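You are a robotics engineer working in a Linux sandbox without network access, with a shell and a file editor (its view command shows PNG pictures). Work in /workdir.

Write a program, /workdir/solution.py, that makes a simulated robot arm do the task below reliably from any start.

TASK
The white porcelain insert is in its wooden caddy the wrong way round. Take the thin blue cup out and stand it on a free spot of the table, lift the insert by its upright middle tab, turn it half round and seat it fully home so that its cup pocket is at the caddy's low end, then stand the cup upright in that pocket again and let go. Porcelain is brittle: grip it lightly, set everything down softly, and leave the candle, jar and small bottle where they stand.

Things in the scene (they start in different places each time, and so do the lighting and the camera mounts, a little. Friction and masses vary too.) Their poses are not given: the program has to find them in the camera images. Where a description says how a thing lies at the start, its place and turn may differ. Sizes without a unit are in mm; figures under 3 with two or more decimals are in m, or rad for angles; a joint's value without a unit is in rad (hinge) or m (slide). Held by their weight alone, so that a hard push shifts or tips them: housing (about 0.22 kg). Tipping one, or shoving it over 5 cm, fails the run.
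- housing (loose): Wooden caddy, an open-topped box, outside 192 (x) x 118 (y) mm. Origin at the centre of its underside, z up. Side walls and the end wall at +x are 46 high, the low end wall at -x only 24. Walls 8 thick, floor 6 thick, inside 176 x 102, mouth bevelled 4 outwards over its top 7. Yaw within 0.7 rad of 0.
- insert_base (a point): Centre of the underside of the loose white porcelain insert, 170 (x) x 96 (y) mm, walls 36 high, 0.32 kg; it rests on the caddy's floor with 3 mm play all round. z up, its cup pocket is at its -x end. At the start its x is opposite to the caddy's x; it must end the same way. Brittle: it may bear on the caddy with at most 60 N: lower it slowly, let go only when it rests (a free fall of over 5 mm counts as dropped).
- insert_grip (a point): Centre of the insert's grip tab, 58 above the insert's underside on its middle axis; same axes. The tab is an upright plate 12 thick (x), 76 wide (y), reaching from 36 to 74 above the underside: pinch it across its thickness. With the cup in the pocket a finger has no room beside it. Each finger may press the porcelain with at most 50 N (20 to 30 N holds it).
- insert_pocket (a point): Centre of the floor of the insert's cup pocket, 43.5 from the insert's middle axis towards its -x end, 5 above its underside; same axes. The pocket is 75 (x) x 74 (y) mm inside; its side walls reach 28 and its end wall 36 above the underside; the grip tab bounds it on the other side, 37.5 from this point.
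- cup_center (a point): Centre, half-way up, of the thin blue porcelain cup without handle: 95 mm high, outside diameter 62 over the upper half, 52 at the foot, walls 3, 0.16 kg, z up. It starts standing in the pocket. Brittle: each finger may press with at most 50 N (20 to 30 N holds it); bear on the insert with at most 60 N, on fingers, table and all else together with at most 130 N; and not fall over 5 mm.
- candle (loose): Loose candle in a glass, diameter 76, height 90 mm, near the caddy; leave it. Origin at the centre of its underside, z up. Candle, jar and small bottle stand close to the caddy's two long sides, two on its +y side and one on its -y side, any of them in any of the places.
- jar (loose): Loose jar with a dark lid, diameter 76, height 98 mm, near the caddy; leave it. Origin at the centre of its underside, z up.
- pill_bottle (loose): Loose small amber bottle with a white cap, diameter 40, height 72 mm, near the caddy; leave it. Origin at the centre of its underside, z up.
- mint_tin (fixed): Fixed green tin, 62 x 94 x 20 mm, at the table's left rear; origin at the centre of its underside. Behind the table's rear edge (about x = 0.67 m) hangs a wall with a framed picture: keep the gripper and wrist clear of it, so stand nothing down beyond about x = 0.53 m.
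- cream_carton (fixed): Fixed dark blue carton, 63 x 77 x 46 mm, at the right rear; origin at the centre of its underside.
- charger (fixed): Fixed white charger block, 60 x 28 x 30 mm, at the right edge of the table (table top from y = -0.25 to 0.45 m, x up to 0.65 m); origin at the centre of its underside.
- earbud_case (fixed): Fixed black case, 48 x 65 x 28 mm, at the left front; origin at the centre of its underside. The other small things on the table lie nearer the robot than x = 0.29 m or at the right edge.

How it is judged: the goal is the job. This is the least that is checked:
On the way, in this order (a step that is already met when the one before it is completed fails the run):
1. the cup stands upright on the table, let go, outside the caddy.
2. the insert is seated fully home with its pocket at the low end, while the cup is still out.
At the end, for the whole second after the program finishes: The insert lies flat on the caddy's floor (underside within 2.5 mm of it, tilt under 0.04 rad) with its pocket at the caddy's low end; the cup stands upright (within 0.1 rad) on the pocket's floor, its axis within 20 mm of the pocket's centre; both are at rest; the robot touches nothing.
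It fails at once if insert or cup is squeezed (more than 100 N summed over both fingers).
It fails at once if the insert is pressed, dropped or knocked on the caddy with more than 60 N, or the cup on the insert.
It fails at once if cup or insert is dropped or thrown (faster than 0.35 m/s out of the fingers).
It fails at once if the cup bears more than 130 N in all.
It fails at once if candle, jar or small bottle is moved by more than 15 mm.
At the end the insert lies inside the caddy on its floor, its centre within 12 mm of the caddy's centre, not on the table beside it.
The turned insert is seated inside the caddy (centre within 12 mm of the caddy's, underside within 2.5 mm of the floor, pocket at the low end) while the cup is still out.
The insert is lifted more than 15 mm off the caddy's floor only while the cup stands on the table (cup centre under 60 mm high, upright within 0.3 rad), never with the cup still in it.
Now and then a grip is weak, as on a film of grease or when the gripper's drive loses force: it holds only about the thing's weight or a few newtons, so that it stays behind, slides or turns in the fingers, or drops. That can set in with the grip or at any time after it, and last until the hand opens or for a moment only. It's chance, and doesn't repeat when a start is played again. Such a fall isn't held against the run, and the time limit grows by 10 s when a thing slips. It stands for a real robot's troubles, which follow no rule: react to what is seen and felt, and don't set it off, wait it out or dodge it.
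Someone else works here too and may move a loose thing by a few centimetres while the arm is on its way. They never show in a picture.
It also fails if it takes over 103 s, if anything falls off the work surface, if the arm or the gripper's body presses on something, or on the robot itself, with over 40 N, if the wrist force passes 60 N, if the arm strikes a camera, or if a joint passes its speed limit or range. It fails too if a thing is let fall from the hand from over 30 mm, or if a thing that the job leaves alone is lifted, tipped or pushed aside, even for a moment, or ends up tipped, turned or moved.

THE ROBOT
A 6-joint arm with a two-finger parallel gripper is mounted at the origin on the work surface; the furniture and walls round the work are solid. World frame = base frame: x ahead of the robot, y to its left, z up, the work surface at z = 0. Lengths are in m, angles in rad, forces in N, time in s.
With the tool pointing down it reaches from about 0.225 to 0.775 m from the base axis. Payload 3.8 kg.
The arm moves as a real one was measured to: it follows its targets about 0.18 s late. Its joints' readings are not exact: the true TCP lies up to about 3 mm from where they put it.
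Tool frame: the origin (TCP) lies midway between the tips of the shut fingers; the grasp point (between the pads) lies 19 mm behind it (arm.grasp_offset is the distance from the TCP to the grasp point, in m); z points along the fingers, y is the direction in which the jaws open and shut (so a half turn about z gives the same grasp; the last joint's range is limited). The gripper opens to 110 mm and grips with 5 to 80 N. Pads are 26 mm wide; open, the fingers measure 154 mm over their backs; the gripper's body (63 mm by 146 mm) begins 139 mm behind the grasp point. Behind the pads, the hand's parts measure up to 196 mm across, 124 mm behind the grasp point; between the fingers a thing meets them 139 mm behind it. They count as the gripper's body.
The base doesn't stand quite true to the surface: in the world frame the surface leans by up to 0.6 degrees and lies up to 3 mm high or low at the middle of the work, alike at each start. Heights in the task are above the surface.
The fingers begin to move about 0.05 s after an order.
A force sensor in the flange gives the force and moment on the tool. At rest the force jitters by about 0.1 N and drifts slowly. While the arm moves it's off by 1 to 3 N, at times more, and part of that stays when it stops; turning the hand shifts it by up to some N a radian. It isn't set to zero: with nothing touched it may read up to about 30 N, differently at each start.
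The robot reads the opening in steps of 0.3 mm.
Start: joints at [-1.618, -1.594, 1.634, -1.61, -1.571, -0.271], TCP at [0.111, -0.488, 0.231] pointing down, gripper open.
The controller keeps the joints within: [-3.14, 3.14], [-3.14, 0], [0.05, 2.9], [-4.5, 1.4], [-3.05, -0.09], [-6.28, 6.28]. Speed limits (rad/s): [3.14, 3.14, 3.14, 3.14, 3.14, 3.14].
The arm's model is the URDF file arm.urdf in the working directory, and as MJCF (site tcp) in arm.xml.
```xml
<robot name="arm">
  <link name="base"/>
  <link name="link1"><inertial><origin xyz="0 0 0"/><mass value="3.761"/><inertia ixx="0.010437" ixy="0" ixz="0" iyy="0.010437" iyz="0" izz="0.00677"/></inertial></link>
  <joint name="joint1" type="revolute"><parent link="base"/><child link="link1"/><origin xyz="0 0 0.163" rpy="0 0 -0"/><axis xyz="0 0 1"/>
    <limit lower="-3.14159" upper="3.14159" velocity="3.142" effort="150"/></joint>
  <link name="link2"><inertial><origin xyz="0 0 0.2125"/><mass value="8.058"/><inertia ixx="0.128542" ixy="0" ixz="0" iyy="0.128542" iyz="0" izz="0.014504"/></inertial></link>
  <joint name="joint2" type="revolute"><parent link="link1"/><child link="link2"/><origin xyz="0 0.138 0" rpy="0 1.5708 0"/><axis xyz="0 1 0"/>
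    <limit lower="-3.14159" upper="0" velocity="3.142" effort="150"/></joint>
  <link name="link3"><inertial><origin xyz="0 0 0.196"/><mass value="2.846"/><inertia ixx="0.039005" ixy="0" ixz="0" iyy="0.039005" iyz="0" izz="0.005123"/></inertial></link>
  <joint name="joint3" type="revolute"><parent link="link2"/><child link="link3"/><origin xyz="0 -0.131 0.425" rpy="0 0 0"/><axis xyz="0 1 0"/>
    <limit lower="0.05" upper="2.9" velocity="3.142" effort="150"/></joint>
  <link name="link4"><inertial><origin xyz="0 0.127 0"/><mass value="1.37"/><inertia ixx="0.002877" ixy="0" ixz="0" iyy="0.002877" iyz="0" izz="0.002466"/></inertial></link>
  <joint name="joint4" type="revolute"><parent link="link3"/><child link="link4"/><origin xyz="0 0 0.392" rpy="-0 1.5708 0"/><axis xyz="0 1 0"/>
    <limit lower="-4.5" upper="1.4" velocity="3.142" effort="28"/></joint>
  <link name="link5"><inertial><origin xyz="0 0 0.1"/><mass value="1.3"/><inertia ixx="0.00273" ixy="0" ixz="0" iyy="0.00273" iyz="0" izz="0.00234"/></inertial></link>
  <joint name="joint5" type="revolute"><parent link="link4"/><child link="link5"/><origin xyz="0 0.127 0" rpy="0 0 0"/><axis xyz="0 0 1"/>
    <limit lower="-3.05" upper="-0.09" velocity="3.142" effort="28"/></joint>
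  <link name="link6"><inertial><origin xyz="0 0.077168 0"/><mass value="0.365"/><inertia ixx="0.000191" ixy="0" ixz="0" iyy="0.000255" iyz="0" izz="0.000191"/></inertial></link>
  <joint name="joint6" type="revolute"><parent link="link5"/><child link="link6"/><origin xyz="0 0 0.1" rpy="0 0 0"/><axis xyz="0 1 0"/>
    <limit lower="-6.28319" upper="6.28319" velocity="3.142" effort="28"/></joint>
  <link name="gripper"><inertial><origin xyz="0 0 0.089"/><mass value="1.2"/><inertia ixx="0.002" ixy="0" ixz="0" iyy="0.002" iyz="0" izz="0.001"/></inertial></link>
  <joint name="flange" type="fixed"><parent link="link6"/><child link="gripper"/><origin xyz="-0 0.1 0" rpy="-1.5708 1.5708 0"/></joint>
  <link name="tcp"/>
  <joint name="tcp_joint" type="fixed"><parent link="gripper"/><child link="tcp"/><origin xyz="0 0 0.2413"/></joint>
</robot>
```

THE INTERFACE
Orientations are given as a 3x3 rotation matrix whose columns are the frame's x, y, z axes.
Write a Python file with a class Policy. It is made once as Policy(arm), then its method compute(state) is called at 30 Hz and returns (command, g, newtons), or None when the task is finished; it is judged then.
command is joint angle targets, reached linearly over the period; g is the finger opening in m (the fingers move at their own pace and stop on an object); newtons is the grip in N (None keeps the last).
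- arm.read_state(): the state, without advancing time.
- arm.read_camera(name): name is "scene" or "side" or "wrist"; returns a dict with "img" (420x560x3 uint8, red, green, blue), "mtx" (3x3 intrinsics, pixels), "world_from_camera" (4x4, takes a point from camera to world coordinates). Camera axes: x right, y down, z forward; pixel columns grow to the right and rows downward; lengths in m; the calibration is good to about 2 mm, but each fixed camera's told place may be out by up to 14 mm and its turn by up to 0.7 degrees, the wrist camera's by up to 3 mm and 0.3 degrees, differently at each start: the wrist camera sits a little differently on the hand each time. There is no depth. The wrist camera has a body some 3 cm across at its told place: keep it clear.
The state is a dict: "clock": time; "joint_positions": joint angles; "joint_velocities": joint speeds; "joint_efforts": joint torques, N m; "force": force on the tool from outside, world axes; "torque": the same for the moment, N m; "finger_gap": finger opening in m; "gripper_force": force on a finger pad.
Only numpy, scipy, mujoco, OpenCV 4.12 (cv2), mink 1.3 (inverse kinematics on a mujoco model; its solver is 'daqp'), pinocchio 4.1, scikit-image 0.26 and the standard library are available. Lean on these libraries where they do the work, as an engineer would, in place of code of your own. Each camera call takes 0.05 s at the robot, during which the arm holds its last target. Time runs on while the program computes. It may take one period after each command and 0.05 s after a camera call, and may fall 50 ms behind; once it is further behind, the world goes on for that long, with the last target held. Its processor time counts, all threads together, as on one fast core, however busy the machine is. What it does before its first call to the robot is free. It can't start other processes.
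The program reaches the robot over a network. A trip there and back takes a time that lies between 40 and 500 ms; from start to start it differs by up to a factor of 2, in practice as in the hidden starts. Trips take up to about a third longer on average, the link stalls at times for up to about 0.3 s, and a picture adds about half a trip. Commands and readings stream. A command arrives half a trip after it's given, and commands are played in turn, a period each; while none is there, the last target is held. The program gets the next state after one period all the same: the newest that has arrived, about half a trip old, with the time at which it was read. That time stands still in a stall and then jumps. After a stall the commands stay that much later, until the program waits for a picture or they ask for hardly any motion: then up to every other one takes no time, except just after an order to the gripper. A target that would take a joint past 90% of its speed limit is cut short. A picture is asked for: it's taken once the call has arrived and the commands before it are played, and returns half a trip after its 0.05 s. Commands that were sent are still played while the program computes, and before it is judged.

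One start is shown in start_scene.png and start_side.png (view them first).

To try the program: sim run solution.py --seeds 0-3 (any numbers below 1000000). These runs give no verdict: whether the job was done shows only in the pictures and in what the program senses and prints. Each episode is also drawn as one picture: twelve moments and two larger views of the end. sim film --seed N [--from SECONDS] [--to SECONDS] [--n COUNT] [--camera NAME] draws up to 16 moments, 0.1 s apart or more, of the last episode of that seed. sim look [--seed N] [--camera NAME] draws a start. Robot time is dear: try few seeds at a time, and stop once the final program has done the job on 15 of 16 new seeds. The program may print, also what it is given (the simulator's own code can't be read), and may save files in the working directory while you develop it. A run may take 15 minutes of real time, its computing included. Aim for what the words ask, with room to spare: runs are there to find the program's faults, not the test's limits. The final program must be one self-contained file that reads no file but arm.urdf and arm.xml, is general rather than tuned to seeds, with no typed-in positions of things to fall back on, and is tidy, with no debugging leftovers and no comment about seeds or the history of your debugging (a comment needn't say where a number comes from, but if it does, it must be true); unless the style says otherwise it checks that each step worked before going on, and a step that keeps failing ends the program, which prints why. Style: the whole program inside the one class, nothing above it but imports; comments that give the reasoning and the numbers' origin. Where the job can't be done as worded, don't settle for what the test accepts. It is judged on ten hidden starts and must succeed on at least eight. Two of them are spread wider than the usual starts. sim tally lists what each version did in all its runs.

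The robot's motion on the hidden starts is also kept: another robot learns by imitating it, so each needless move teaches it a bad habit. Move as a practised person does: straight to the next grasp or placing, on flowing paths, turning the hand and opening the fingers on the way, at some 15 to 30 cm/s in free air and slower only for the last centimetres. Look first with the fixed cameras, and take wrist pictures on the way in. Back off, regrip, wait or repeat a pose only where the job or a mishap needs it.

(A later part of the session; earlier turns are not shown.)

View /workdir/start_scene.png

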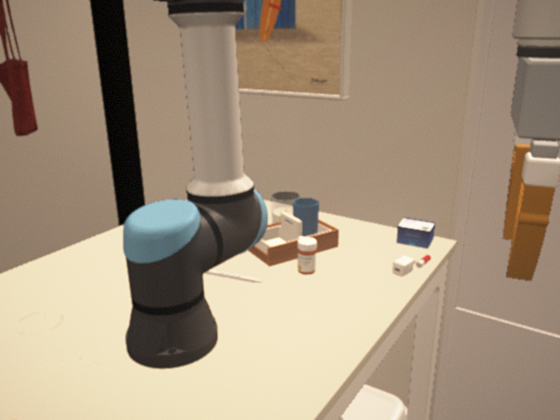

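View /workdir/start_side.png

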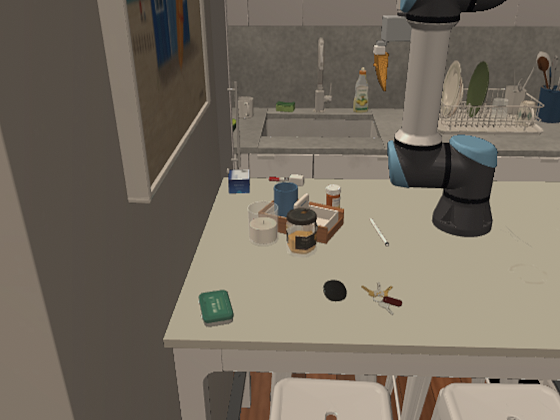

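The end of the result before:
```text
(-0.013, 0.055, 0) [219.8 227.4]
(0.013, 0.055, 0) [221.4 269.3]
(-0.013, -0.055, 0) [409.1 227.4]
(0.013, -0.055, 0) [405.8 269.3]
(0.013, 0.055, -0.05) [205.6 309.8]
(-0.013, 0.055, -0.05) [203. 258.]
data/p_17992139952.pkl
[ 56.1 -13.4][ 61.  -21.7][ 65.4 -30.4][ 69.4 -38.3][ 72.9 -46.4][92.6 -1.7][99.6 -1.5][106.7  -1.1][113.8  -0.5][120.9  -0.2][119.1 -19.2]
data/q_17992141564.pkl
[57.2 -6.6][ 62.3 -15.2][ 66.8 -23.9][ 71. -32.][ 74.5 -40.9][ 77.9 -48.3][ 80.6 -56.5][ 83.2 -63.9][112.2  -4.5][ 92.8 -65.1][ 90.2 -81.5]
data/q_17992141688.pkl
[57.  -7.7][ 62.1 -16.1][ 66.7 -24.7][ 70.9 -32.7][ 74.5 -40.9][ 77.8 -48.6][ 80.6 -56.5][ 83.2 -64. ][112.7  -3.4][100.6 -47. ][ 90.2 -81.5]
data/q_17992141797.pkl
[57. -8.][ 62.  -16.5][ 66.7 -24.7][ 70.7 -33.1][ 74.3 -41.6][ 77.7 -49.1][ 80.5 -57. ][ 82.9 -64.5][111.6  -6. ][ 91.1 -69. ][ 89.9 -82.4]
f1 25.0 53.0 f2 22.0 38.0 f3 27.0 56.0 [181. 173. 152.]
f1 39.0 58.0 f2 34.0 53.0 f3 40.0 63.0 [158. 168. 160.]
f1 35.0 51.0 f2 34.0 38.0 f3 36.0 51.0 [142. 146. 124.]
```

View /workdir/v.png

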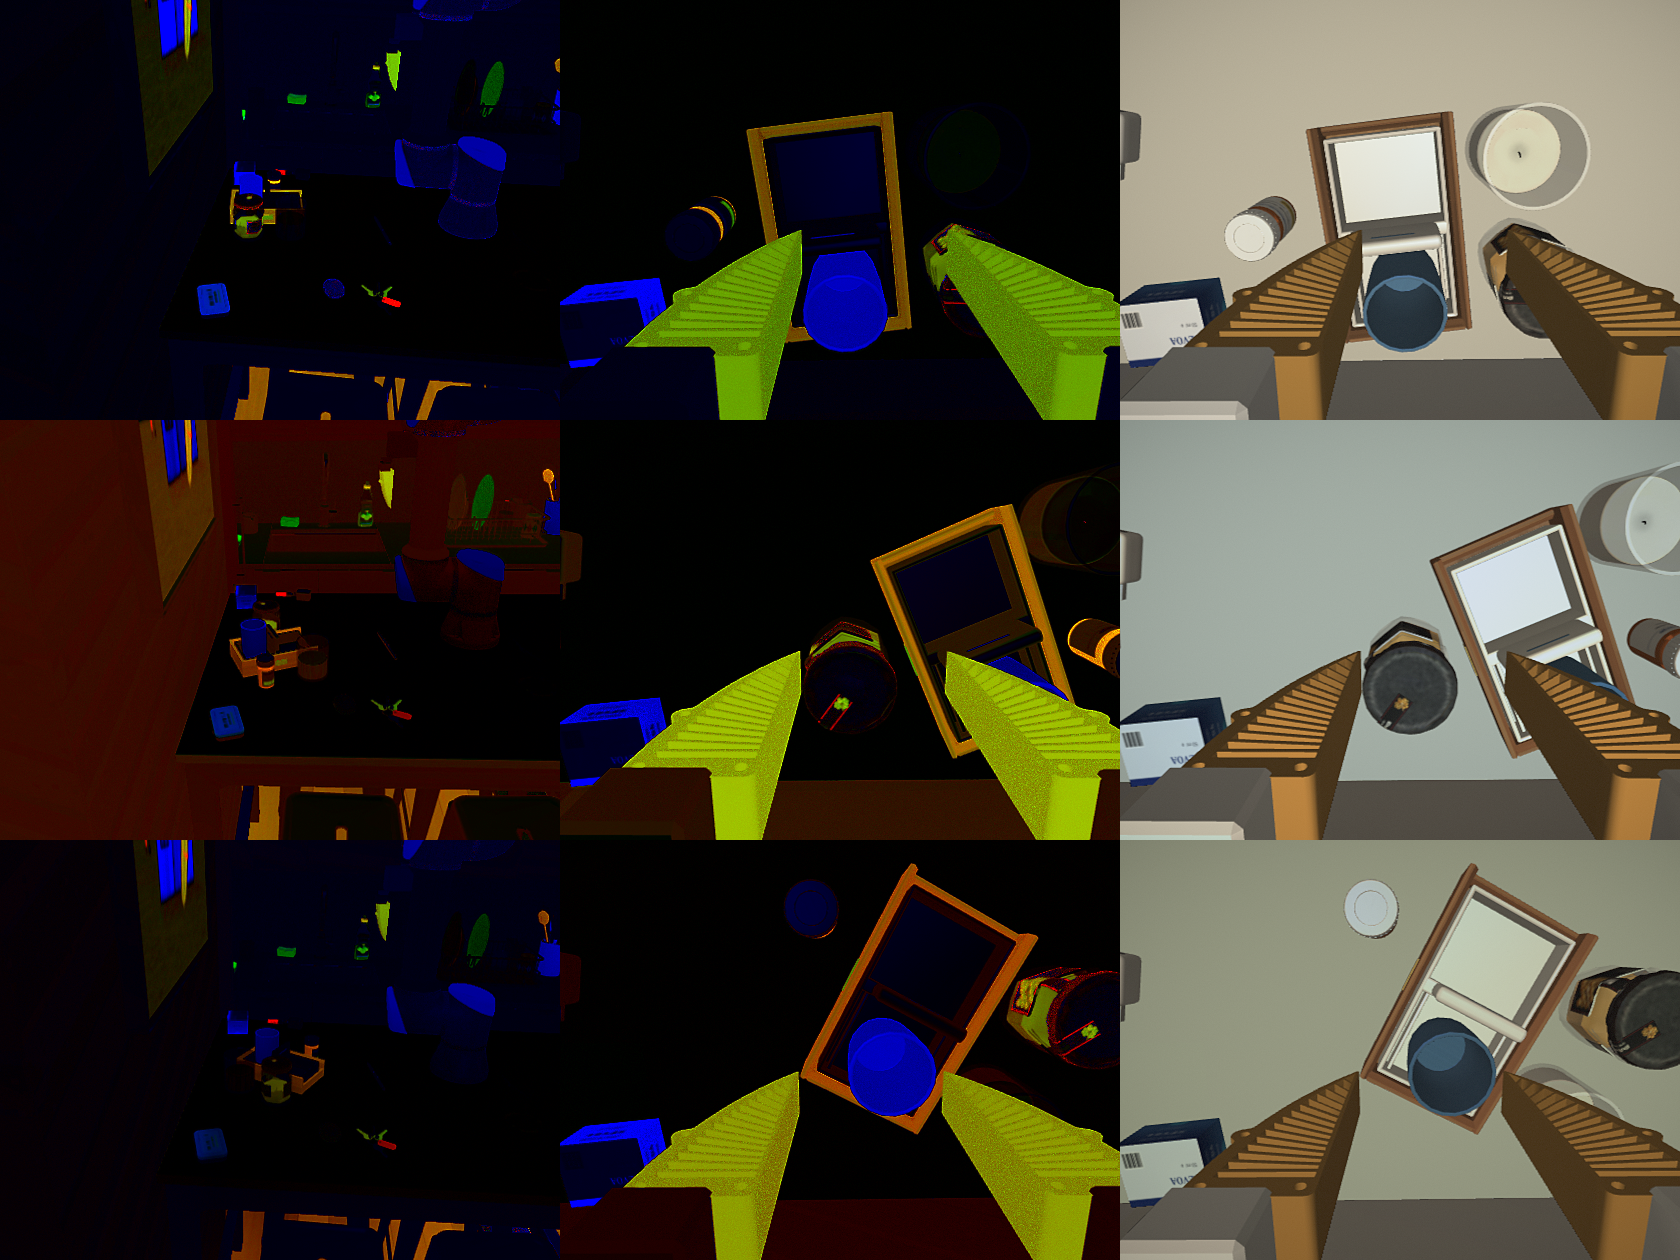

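```bash
cd /workdir; cat > vis.py <<'E'
    # ------------------------------------------------------------------ geometry

    @staticmethod
    def frame(x=0.0, y=0.0, z=0.0, yaw=0.0, pitch=0.0, roll=0.0):
        T = np.eye(4)
        T[:3, :3] = Rotation.from_euler("ZYX", [yaw, pitch, roll]).as_matrix()
        T[:3, 3] = x, y, z
        return T

    @staticmethod
    def apply(T, points):
        return points @ T[:3, :3].T + T[:3, 3]

    @staticmethod
    def yaw_of(T):
        return np.arctan2(T[1, 0], T[0, 0])

    @staticmethod
    def tilt_of(T):
        return np.arccos(np.clip(T[2, 2], -1, 1))

    @staticmethod
    def wrap(angle, period=2 * np.pi):
        return (angle + period / 2) % period - period / 2

    @staticmethod
    def grid(*axes):
        return np.stack(np.meshgrid(*axes, indexing="ij"), -1).reshape(-1, len(axes))

    @staticmethod
    def span(reach, step):
        n = round(reach / step)
        return np.arange(-n, n + 1) * step

    # ------------------------------------------------------------------ pictures

    def project(self, view, points):
        c = (points - view.T[:3, 3]) @ (view.K @ view.T[:3, :3].T).T
        return c[..., :2] / np.maximum(c[..., 2:], 1e-3)

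    @staticmethod
    def sample(image, pixels):
        """Image values at an (a, b, 2) array of pixels, 0 outside the picture."""
        return cv2.remap(image, pixels.astype(np.float32), None, cv2.INTER_LINEAR)

    def develop(self, shot, gap=None):
        """Sort a picture's pixels into materials; gap is the finger opening in a wrist picture."""
        view = SimpleNamespace(K=np.array(shot["mtx"]), T=np.array(shot["world_from_camera"]))
        img = shot["img"].astype(np.float32) + 4
        clear = np.ones(img.shape[:2], np.uint8)
        if gap is not None:
            view.tool = view.T @ np.linalg.inv(self.told_mount)
            view.T = view.tool @ self.mount
            for side in (1, -1):
                finger = [(x, side * (gap / 2 + y), z) for x in (-0.0145, 0.0145) for y, z in self.FINGER_HULL]
                pixels = self.project(view, self.apply(view.tool, np.array(finger)))
                cv2.fillConvexPoly(clear, cv2.convexHull(np.int32(pixels)), 0)
        view.clear = clear.astype(np.float32)
        # Light and tint vary, so colours are taken relative to the bare table, which fills most of the work area.
        area = self.project(view, self.grid(np.linspace(0.1, 0.62, 30), np.linspace(-0.22, 0.42, 30), [0.0]))[None]
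        seen = self.sample(view.clear, area) > 0.99
        img /= np.median(self.sample(img, area)[seen] if seen.sum() > 20 else img[::8, ::8].reshape(-1, 3), axis=0)
        r, g, b = cv2.split(cv2.log(img))
        warm, yellow = r - g, g - b
        view.img = img
        view.wood = np.float32((warm > 0.17) & (yellow > 0.02) & (yellow < 1.25 * warm))
        view.blue = np.float32((warm < -0.13) & (yellow < -0.08))
        view.finger = np.float32((warm > 0.1) & (yellow > 0.3) & (yellow > warm))
        view.white = np.float32((np.abs(warm) < 0.17) & (np.abs(yellow) < 0.35)) * img[..., 1]
        return view

    # Outlines are (points, tangents) in the thing's own frame, running anticlockwise round the material as
    # the camera sees it; eye is the camera's place in that frame.

    @staticmethod
    def outline(segments, step=0.004):
        points, tangents = [], []
        for a, b in np.array(segments, float):
            length = np.linalg.norm(b - a)
            n = max(1, round(length / step))
            points.append(a + (b - a) * (np.arange(n)[:, None] + 0.5) / n)
            tangents.append(np.tile((b - a) / length, (n, 1)))
        return np.vstack(points), np.vstack(tangents)

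    def caddy_outline(self, eye):
        """Of each wall the top edge bounds the wood, or the bottom edge if the camera sees the wall's outside."""
        x, y = 0.096, 0.059
        walls = [((x, -y), (x, y), eye[0] > x, 0.046), ((x, y), (-x, y), eye[1] > y, 0.046),
                 ((-x, y), (-x, -y), eye[0] < -x, 0.024), ((-x, -y), (x, -y), eye[1] < -y, 0.046)]
        return self.outline([[(*p, 0.0 if outside else top) for p in (a, b)] for a, b, outside, top in walls])

    def cup_outline(self, eye):
        """The cup is convex, so its outline is the hull of a few rings of it as seen from the eye."""
        turn = np.linspace(0, 2 * np.pi, 48, endpoint=False)
        rings = np.vstack([np.c_[r * np.cos(turn), r * np.sin(turn), np.full(48, z)] for r, z in self.CUP_RINGS])
        ahead = -eye / np.linalg.norm(eye)
        right = np.cross(ahead, np.eye(3)[np.argmin(np.abs(ahead))])
        rays = rings - eye
        flat = np.c_[rays @ right, rays @ np.cross(right, ahead)] / (rays @ ahead)[:, None]
        hull = rings[cv2.convexHull(np.float32(flat), returnPoints=False)[:, 0]]
        return self.outline(np.stack([hull, np.roll(hull, -1, 0)], 1))

    def insert_outline(self, eye):
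        """The insert's rim, lit from above and so brighter than what lies on either side of it, and the tab's top."""
        def loop(x, y, z):
            corners = [(x, -y, z), (x, y, z), (-x, y, z), (-x, -y, z)]
            return list(zip(corners, corners[1:] + corners[:1]))
        inner = [(b, a) for a, b in loop(0.085 - self.RIM, 0.048 - self.RIM, 0.036)
                 if np.cross(np.subtract(b, a), eye - a)[2] > 0.02 * np.linalg.norm(np.subtract(b, a))]
        points, tangents = self.outline(loop(0.085, 0.048, 0.036) + inner)
        # Leave out what the tab hides.
        at_tab = points + (eye - points) * (np.linspace(0, 0.038, 12) / (eye[2] - 0.036))[:, None, None]
        shown = ~((np.abs(at_tab[..., 0]) < 0.008) & (np.abs(at_tab[..., 1]) < 0.040)).any(0)
        return points[shown], tangents[shown]

    def trace(self, view, T, outline):
        """An outline's points, and their pixels and outward normals in the picture."""
        points, tangents = outline(self.apply(np.linalg.inv(T), view.T[:3, 3]))
        pixels = self.project(view, self.apply(T, points))
        along = self.project(view, self.apply(T, points + 1e-3 * tangents)) - pixels
        normals = np.c_[-along[:, 1], along[:, 0]] / (np.linalg.norm(along, axis=1)[:, None] + 1e-9)
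        return points, pixels, normals

    def search(self, view, T, outline, material, offsets, blur):
        """The offset (x, y, z, yaw, pitch, roll in T's frame) that best lays an outline on the material's edges."""
        points, tangents = (a[::2] for a in outline(self.apply(np.linalg.inv(T), view.T[:3, 3])))
        soft = cv2.GaussianBlur(material, (0, 0), blur)
        slope = cv2.merge([cv2.Sobel(soft, -1, *d) * view.clear for d in ((1, 0), (0, 1))]) * (blur / 3.2)
        turns, which = np.unique(offsets[:, 3:], axis=0, return_inverse=True)
        scores = np.empty(len(offsets))
        for i, turn in enumerate(turns):
            turned = T @ self.frame(0, 0, 0, *turn)
            _, _, normals = self.trace(view, turned, lambda eye: (points, tangents))
            shifts = offsets[which == i, :3] @ T[:3, :3].T
            pixels = self.project(view, self.apply(turned, points) + shifts[:, None])
            scores[which == i] = np.clip(-(self.sample(slope, pixels) * normals).sum(-1), -0.1, 0.5).mean(1)
        return T @ self.frame(*offsets[scores.argmax()])

    def fit(self, view, T, outline, material, slack, reaches=(8, 4, 2), masked=True):
        """Refine pose T on the picture's edges. slack is the prior spread of (x, y, z, yaw, pitch, roll) in T's
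        frame, 0 to hold. Returns the pose and the share of the visible outline that lies on an edge."""
        slack = np.array(slack, float)
        free = slack > 0
        spread = np.eye(6)[:, free] * slack[free]
        x = np.zeros(free.sum())
        for reach in reaches:
            points, pixels, normals = self.trace(view, T @ self.frame(*spread @ x), outline)
            steps = self.span(reach + 2, 0.5)
            lines = pixels[:, None] + normals[:, None] * steps[:, None]
            colour, inside = self.sample(view.img, lines), self.sample(material, lines)
            visible = self.sample(view.clear if masked else np.ones_like(view.clear), lines).min(1) > 0.99
            # The colour step places an edge finely; the material must end there.
            step = np.linalg.norm(colour[:, 4:-2] - colour[:, 2:-4], axis=2)
            ends = np.clip(inside[:, :-6] - inside[:, 6:], 0, 0.3) / 0.3
            strength = step * ends
            best = (np.sqrt(strength) * np.exp(-0.5 * (steps[3:-3] / reach) ** 2))[:, 1:-1].argmax(1) + 1
            rows = np.arange(len(best))
            near = np.clip(best[:, None] + np.arange(-2, 3), 0, step.shape[1] - 1)
            weight = step[rows[:, None], near] ** 3 + 1e-9
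            shift = (weight * steps[3:-3][near]).sum(1) / weight.sum(1)
            found = visible & (strength[rows, best] > 0.06)
            if found.sum() < 12:
                return T, 0.0
            points, normals = points[found], normals[found]
            edge = pixels[found] + normals * shift[found, None]

            def misses(x):
                return ((self.project(view, self.apply(T @ self.frame(*spread @ x), points)) - edge) * normals).sum(1)

            def residuals(x):
                # Cauchy loss on the edges only, since clutter gives false ones; the prior stays quadratic.
                miss, scale = misses(x), reach / 4
                return np.r_[np.sign(miss) * scale * np.sqrt(np.log1p((miss / scale) ** 2)), 0.7 * x]

            x = least_squares(residuals, x, method="lm", xtol=1e-2, ftol=1e-3, max_nfev=40).x
        return T @ self.frame(*spread @ x), (np.abs(misses(x)) < 1.2).sum() / max(visible.sum(), len(visible) / 3)

    def calibrate(self, view, gap):
        """The wrist camera is up to 3 mm off its told place, as much as the insert's play: fix it on the fingers."""
        segments = []
        for side in (1, -1):
            back = [(-0.013, y, z) for y, z in self.FINGER_BACK]
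            edges = list(zip(back[1:], back)) + [((-0.013, 0, 0), (0.013, 0, 0)), ((0.013, 0, 0), (0.013, 0, -0.07))]
            segments += [[(x, side * (gap / 2 + y), z) for x, y, z in edge[::-side]] for edge in edges]
        segments = self.apply(np.linalg.inv(self.mount), np.array(segments))
        edges = self.outline(segments, 0.002)
        T, support = self.fit(view, view.T, lambda eye: edges, view.finger, [0.002] * 3 + [0.004] * 3, masked=False)
        if support > 0.4:
            self.mount = self.mount @ np.linalg.inv(T) @ view.T
            view.T = view.tool @ self.mount
        return support

    def spot_caddy(self, view):
        """Rough caddy pose from a fixed camera: wood along the walls and blue in the pocket, neither around them."""
        walls = np.array([(x, y, z) for x, y in [*self.grid(self.span(0.09, 0.03), [-0.055, 0.055]),
                                                 *self.grid([-0.092, 0.092], self.span(0.03, 0.03))]
                          for z in ((0.008, 0.02) if x < -0.091 else (0.012, 0.04))])
        cup = self.grid(self.POCKET + self.span(0.02, 0.02), [0.0], [0.07, 0.095])
        above = cup + (0, 0, 0.06)
        wood, blue = (cv2.GaussianBlur(m, (0, 0), 2) for m in (view.wood, view.blue))
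        places = self.grid(np.arange(0.3, 0.63, 0.01), np.arange(-0.2, 0.36, 0.01), [0.0])
        best = (-np.inf, None)
        for yaw in self.span(0.8, 0.1):
            def share(image, points):
                turned = self.apply(self.frame(yaw=yaw), points)
                return self.sample(image, self.project(view, places[:, None] + turned)).mean(1)
            score = share(wood, walls) + 0.4 * share(blue, cup) - 0.1 * share(blue, above)
            if score.max() > best[0]:
                best = score.max(), self.frame(*places[score.argmax()], yaw)
        return best[1], best[0]
E
cat > t1.py <<'E'
import numpy as np,cv2,pickle,glob,time
from types import SimpleNamespace
from scipy.spatial.transform import Rotation
from scipy.optimize import least_squares
np.set_printoptions(precision=1,suppress=True,linewidth=170); cv2.setNumThreads(1)
exec('''class V:
    POCKET=.0435; RIM=.003
    CUP_RINGS=((.026,-.0475),(.031,0),(.031,.0475))
    FINGER_HULL=((-.0015,.001),(.003,.001),(.021,-.04),(.042,-.075),(.05,-.1),(.05,-.17),(-.0015,-.17))
    FINGER_BACK=((.002,-.007),(.007,-.016),(.0117,-.0245),(.016,-.033),(.0195,-.041),(.0228,-.049),(.0256,-.0565),(.028,-.064))
'''+open('vis.py').read())
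s=V(); M=np.eye(4); M[:3]=[[-0.0004,0.9718,0.2357,-0.0773],[-1,0,-0.0017,0.0187],[-0.0016,-0.2357,0.9718,-0.2206]]
M[:3,:3]=Rotation.from_matrix(M[:3,:3]).as_matrix()
def six(T): return np.r_[T[:3,3]*1000,np.degrees(Rotation.from_matrix(T[:3,:3]).as_euler('ZYX'))]
def draw(im,v,T,o,c,k=2):
    _,px,n=s.trace(v,T,o)
    for p,m in zip(px,n):
        p=(p+.5)*k-.5; cv2.line(im,tuple(np.int32(p*16)),tuple(np.int32((p+m*3)*16)),c,1,cv2.LINE_AA,4)
if __name__=='__main__':
  out=[]
  for f in sorted(glob.glob('data/q_*')):
    r=pickle.load(open(f,'rb')); s.told_mount=M; s.mount=M.copy()
    t=time.time(); C,sc=s.spot_caddy(s.develop(r[0][1])); print('side',six(C),sc,time.time()-t)
    for i in (1,2,4,6,9):
        s.mount=M.copy(); g=r[i][2]['finger_gap']; v=s.develop(r[i][1],g); sup=s.calibrate(v,g); print(' cal',six(np.linalg.inv(M)@s.mount),round(sup,2))
    s.mount=M.copy()
    for i in range(2,10):
        t=time.time(); v=s.develop(r[i][1],r[i][2]['finger_gap']); t1=time.time()
        C0=s.search(v,C,s.caddy_outline,v.wood,s.grid(s.span(.06,.006),s.span(.06,.006),[0],s.span(.35,.07),[0],[0]),4); t2=time.time()
        C1,sup=s.fit(v,C0,s.caddy_outline,v.wood,[.01,.01,.005,.1,0,0]); t3=time.time()
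        I,su2=s.fit(v,C1@s.frame(z=.006),s.insert_outline,v.white,[.003,.003,.003,.03,0,0],(5,3,2))
        U,su3=s.fit(v,C1@s.frame(.0435,0,.0585),s.cup_outline,v.blue,[.01,.01,.005,0,0,0])
        print(i,six(C1)[:4],round(sup,2),six(I)[:4],round(su2,2),six(U)[:3],round(su3,2),np.diff([t,t1,t2,t3])*1000)
        if sup>.5: C=s.frame(*C1[:2,3],0,s.yaw_of(C1))
        if i in (4,9):
            im=cv2.resize(r[i][1]['img'][...,::-1],None,fx=2,fy=2,interpolation=cv2.INTER_CUBIC); im[cv2.resize(v.clear,None,fx=2,fy=2)<.5]//=2
            draw(im,v,C1,s.caddy_outline,(0,255,0)); draw(im,v,I,s.insert_outline,(0,0,255)); draw(im,v,U,s.cup_outline,(0,255,255)); out.append(im[:720,300:])
  cv2.imwrite('v.png',np.vstack([np.hstack(out[0::2]),np.hstack(out[1::2])]))
E
python t1.py
```

View /workdir/v.png

```text
side [530.  -30.    0.    5.7   0.    0. ] 0.6099198 0.08790302276611328
 cal [-0.4  0.3 -4.6  0.1  0.1  0. ] 0.86
 cal [-0.2  0.3 -4.  -0.   0.   0. ] 0.85
 cal [-0.5  0.4 -5.   0.1  0.2  0. ] 0.78
 cal [ 0.1  0.8 -4.  -0.2 -0.1  0.1] 0.96
 cal [ 0.8  0.8  1.3 -0.1 -0.1  0.1] 0.69
2 [528.6   2.    1.8   7. ] 0.88 [528.1   2.2   6.5   6.6] 0.73 [569.7  11.3  60.5] 0.81 [ 4.  32.1  7.6]
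3 [528.4   1.7   2.7   6.9] 0.89 [528.1   2.2   6.6   6.7] 0.74 [568.8  10.8  61.9] 0.81 [ 5.  32.1  7. ]
4 [528.7   2.7   2.7   7. ] 0.87 [528.4   2.4   6.9   6.5] 0.79 [569.4  11.5  61.9] 0.8 [ 4.6 34.2  7.2]
5 [528.7   2.8   2.7   7. ] 0.87 [528.3   2.7   7.2   6.6] 0.76 [569.8  11.8  61.8] 0.75 [ 6.4 32.9  7.1]
6 [527.9   3.9   2.5   7. ] 0.9 [527.4   4.    6.8   6.6] 0.74 [569.2  12.8  61. ] 0.84 [ 3.6 34.7  7.2]
7 [527.7   3.9   2.6   7. ] 0.9 [527.2   4.    6.7   6.6] 0.74 [569.   12.8  61. ] 0.89 [ 3.6 34.4  6.9]
8 [527.7   0.9   2.4   7. ] 0.8 [526.9   1.1   7.7   6.6] 0.8 [571.7   9.1  56.9] 0.9 [ 3.9 32.   7.9]
9 [527.6   0.9   2.3   7. ] 0.76 [527.1   1.    7.2   6.6] 0.74 [571.7   8.9  56.6] 0.86 [ 4.  31.2  7.7]
side [510.  100.    0.   22.9   0.    0. ] 0.5079611 0.08580636978149414
 cal [ 0.2 -0.5 -2.4 -0.3  0.1  0. ] 0.87
 cal [ 0.6 -0.2 -4.1 -0.2  0.   0.1] 0.83
 cal [ 0.6 -0.2 -4.2 -0.2  0.   0. ] 0.89
 cal [ 0.9  0.1 -5.1 -0.4 -0.1  0.1] 0.92
 cal [ 2.1 -0.1  1.  -0.2 -0.3 -0. ] 0.68
2 [517.1 127.6  -0.9  23.3] 1.0 [517.7 127.6   4.9  23.3] 0.99 [557.1 144.8  57.6] 0.0 [ 3.6 31.1  7.3]
3 [517.  127.2  -0.9  23.3] 1.0 [517.6 127.3   4.9  23.3] 0.99 [556.9 144.4  57.6] 0.0 [ 4.8 32.1  6.7]
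4 [516.9 126.8   0.1  23.3] 1.0 [517.7 127.    5.5  23.2] 0.99 [556.9 144.   58.6] 0.0 [ 6.1 33.3  7.5]
5 [516.8 126.1   1.3  23.3] 1.0 [517.6 126.7   5.9  23.2] 0.99 [556.8 143.3  59.8] 0.0 [ 4.2 35.6  8. ]
6 [514.5 129.1   0.   23.3] 0.8 [515.5 129.7   4.5  23.3] 0.81 [554.5 146.3  58.5] 0.0 [ 5.4 35.7  8.1]
7 [514.6 129.3  -0.3  23.3] 0.86 [515.7 129.5   4.7  23. ] 0.89 [554.6 146.4  58.2] 0.0 [ 4.  34.5  7.6]
8 [514.6 124.4   1.2  23.2] 0.87 [515.5 124.5   5.4  23.1] 0.82 [559.4 143.9  58.4] 0.83 [ 5.6 35.1  8.1]
9 [514.3 124.5   1.3  23.4] 0.87 [515.4 124.7   4.8  23.2] 0.83 [558.7 144.2  58.7] 0.88 [ 4.  35.9  6.4]
side [460.  80.   0.   0.   0.   0.] 0.28892 0.08888053894042969
 cal [ 1.  -0.9 -4.2 -0.1  0.2 -0. ] 0.78
 cal [ 0.7 -0.7 -3.7 -0.1  0.2  0.1] 0.8
 cal [ 1.4 -0.7 -6.7  0.   0.1 -0. ] 0.91
 cal [ 1.5 -0.4 -5.6 -0.3  0.   0. ] 0.97
 cal [ 2.6 -0.6  0.  -0.1 -0.  -0.1] 0.7
2 [472.8  69.5  -1.8 -27.6] 0.95 [472.6  69.1   2.4 -27.1] 0.91 [511.2  44.8  54.8] 0.96 [ 5.6 35.6  8.8]
3 [472.8  69.4  -2.  -27.6] 0.96 [472.7  68.9   2.4 -27.1] 0.89 [510.6  44.3  56.3] 0.95 [ 5.9 35.   8.1]
4 [473.3  69.2  -1.4 -27.6] 0.92 [473.2  68.8   3.  -27.2] 0.8 [510.5  44.3  58.1] 0.92 [ 6.  34.1  7. ]
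5 [473.3  69.1  -1.  -27.7] 0.94 [473.3  68.8   3.1 -27.2] 0.82 [510.8  44.5  57.7] 0.92 [ 5.9 34.3  7.1]
6 [473.2  74.   -1.3 -27.7] 0.96 [472.8  73.9   2.8 -27.2] 1.0 [510.6  48.9  56.1] 0.88 [ 4.1 33.5  7.4]
7 [472.9  74.2  -1.2 -27.6] 0.94 [472.9  74.    2.4 -27.2] 0.99 [510.2  49.   56.2] 0.99 [ 3.9 33.7  7.4]
8 [468.8  68.8  -0.8 -27.7] 0.92 [468.6  67.8   3.5 -27.3] 0.89 [506.3  43.8  58. ] 0.93 [ 4.7 36.2  7.6]
9 [468.7  68.9  -0.7 -27.7] 0.91 [468.4  68.    3.5 -27.3] 0.88 [506.   44.1  58.4] 0.92 [ 5.7 33.5  6.6]
```

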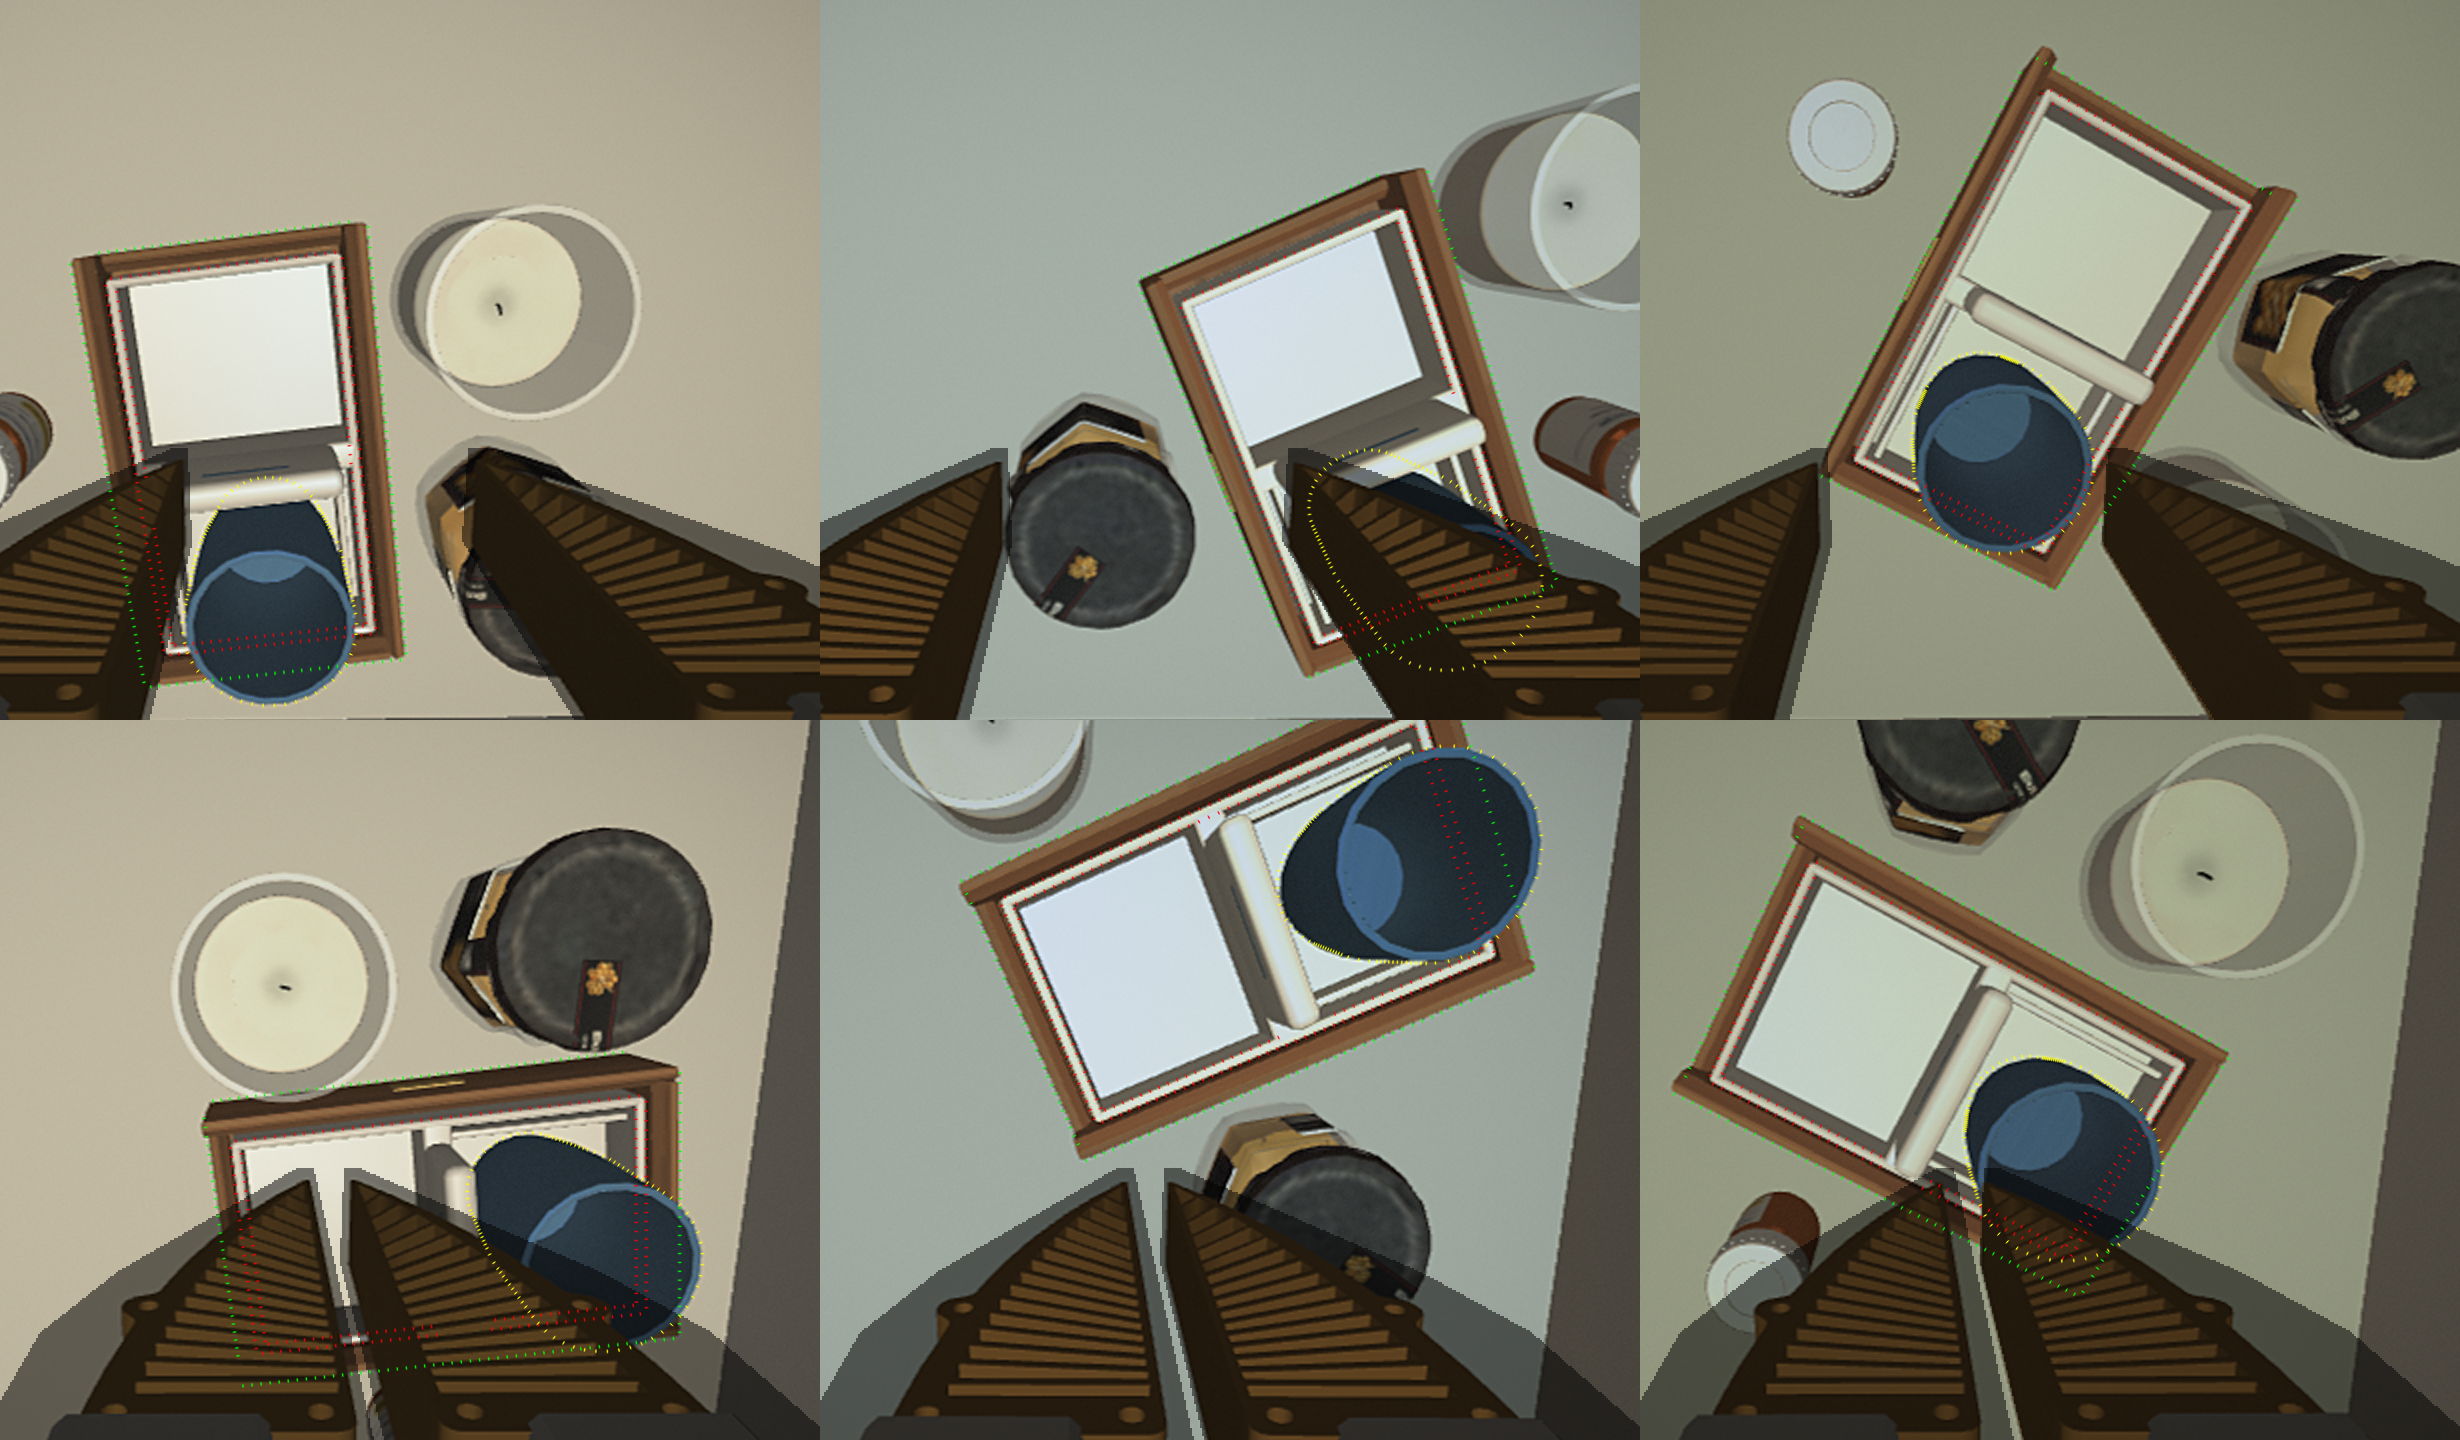

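```bash
cd /workdir; cat > t2.py <<'E'
from t1 import *
np.set_printoptions(precision=1)
E_=[(-1.5,-.1),(-2.4,-.1),(-2.65,-2.1)]
for f,e in zip(sorted(glob.glob('data/q_*')),E_):
  r=pickle.load(open(f,'rb')); Mm=M.copy(); Mm[:2,3]+=np.array(e)/1000; K=r[1][1]['mtx']; s.told_mount=M; s.mount=Mm
  for i in (3,5,7):
    g=r[i][2]['finger_gap']; v=s.develop(r[i][1],g); im=v.img; T=v.tool
    o=[]
    for side in (1,-1):
      def scan(a,b):
        P=np.linspace(a,b,161); P[:,1]=side*(P[:,1]+g/2); px=s.project(v,s.apply(T,P))[None]; c=s.sample(im,px)[0]; m=s.sample(v.finger,px)[0]
        if m[0]<.9 or m[-1]>.1: return np.nan
        k=np.argmax(m<.5); st=np.linalg.norm(np.gradient(c,axis=0),axis=1); j=np.arange(max(k-10,0),min(k+11,161)); w=st[j]**3
        return (np.linspace(0,1,161)[j]*w).sum()/w.sum()
      o.append([ (y0-4+8*scan((-.013,(y0-4)/1000,-z/1000),(-.013,(y0+4)/1000,-z/1000))) for z,y0 in ((4,4),(10,7),(20,12),(30,17),(40,21),(50,25),(60,28))]+[4-8*scan((x,.004,z),(x,-.004,z)) for x,z in ((-.006,0),(.006,0),(.013,-.02),(.013,-.06))])
    print(i,np.array(o[0]),np.array(o[1]))
out=[]
r=pickle.load(open(sorted(glob.glob('data/q_*'))[0],'rb'))
for i in range(3,15):
    sh=dict(r[0][1]); sh['img']=cv2.imread(f'pics/look_{i}.png')[...,::-1]; v=s.develop(sh)
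    out.append(cv2.resize(np.uint8(np.dstack([v.blue,v.finger,v.wood])*255)[130:300,200:400],None,fx=2,fy=2))
cv2.imwrite('v.png',np.vstack([np.hstack(out[i:i+4]) for i in range(0,12,4)]))
E
python t2.py
```

View /workdir/v.png

```text
3 [ 3.6  7.  13.  18.1 22.  25.5 29.   0.3  0.2  0.2  0.3] [ 5.   8.4 13.6 19.1 22.9 26.7 30.1  0.5  0.2  0.8  0.8]
5 [ nan  7.7 12.8 18.1 22.  25.9 29.  -0.   0.1  0.1  0.2] [ 7.2  8.5 13.9 18.9 23.1 26.8 30.1  nan  nan  0.6  0.6]
7 [ 4.1  7.4 12.8 17.3 21.7 26.   nan -0.1  0.  -0.3 -0.2] [ nan  7.8 13.6 18.4 22.7 26.5 29.6  0.2  0.5  0.3  0.5]
3 [ nan  9.1 14.5 18.6 23.4 27.6 30.8  0.9  0.9  1.1  1.3] [ 3.2  8.  11.9 16.7 21.2 25.5 28.5 -0.7 -0.4 -0.2 -0.7]
5 [ nan  9.3 14.2 19.2 23.3 27.7 30.7  0.6  0.8  0.8  1.2] [ 3.4  7.1 12.2 17.2 21.6 25.5 28.4 -0.2 -0.2 -0.2 -1.8]
7 [ nan  9.4 13.9 19.8 23.2 27.4 30.4  0.7  0.7  0.6  0.7] [ 3.5  7.7 12.3 17.2 21.2 25.4 28.3 -0.4 -0.6 -0.7 -0.8]
3 [ 3.9  7.6 12.6 17.7 21.6 25.3 28.5 -0.3  2.7  nan -0.2] [ 5.4  8.4 14.8 18.7 19.7 26.3 26.5  nan -0.4  0.2  0.3]
5 [ 4.1  7.8 13.  17.3 22.1 25.4 29.1 -0.2  1.3  3.   nan] [ 5.3  8.7 14.1 18.5 22.9 26.3 29.8 -0.3 -0.3  0.4  0.3]
7 [ nan  7.9 13.4 18.4 22.2 26.1 29.2 -0.2 -0.2 -0.3 -0.4] [ 4.7  8.2 13.7 18.  22.8 26.2 29.7 -0.   1.5  0.2  0.1]
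```

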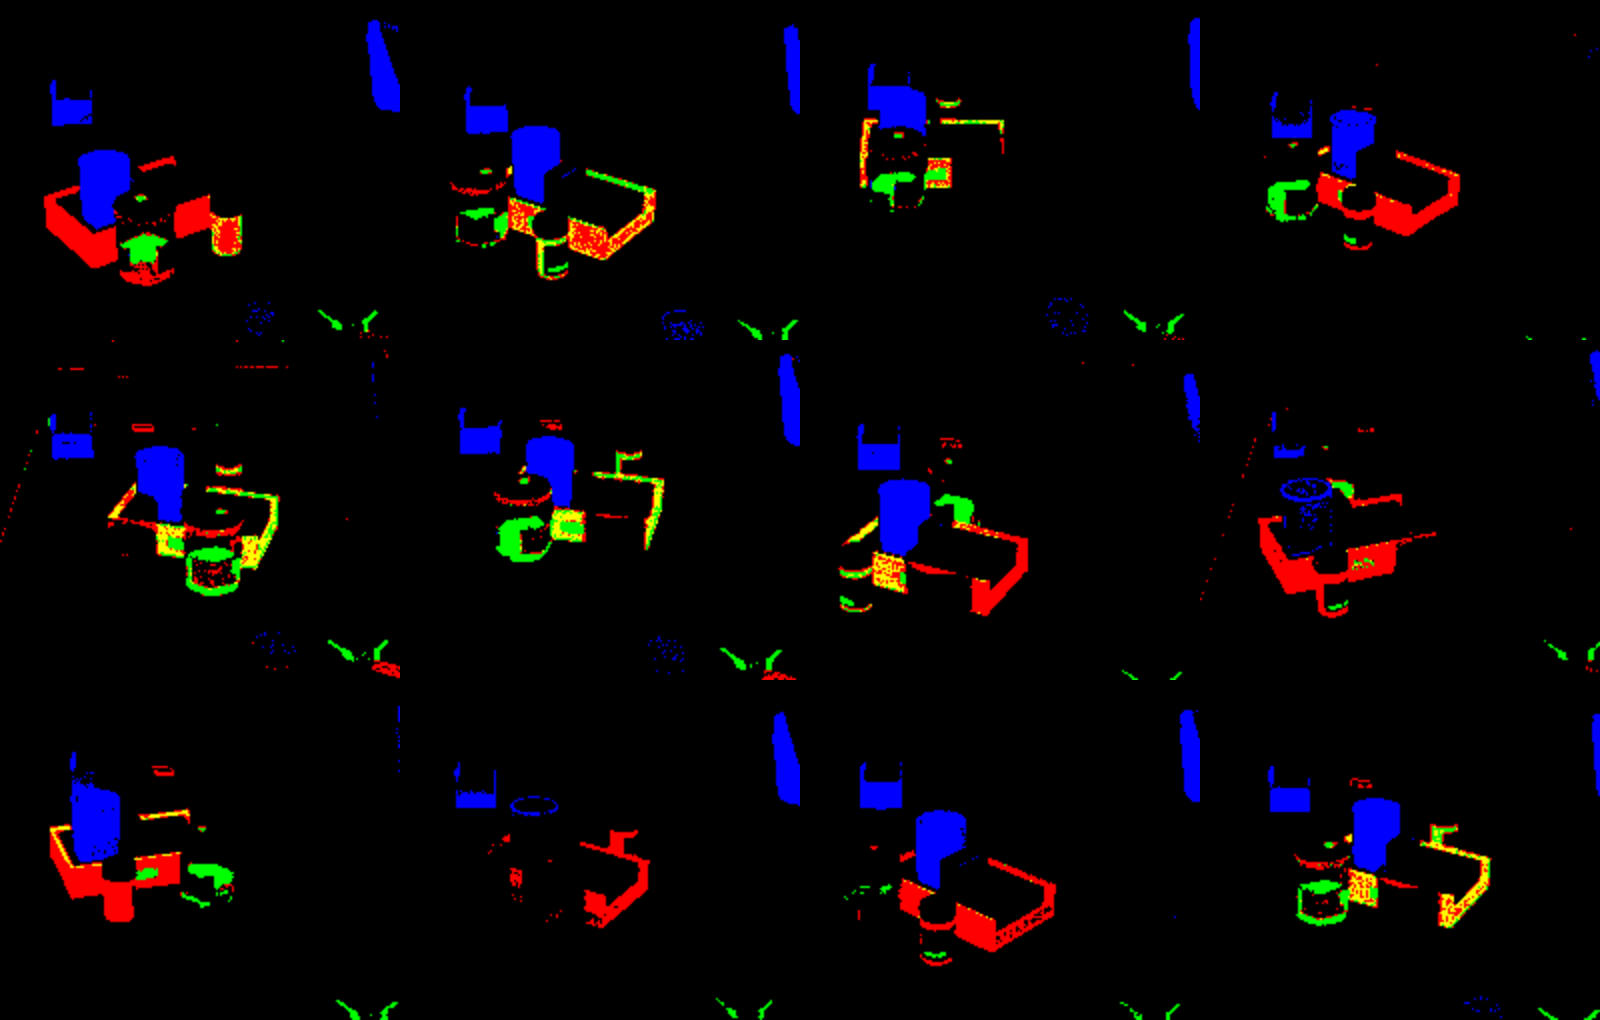

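```bash
cd /workdir; for s in $(seq 20 43); do sim look --seed $s --camera wrist; done | tail -1; python - <<'E'
import cv2,numpy as np
ims=[cv2.resize(cv2.imread(f'pics/look_{i}.png'),None,fx=.55,fy=.55,interpolation=cv2.INTER_AREA) for i in list(range(15,39))+[10,12,6,13,3,4]]
cv2.imwrite('v.png',np.vstack([np.hstack(ims[i:i+6]) for i in range(0,30,6)]))
E
```

View /workdir/v.png

```text
picture: /workdir/pics/look_38.png
```

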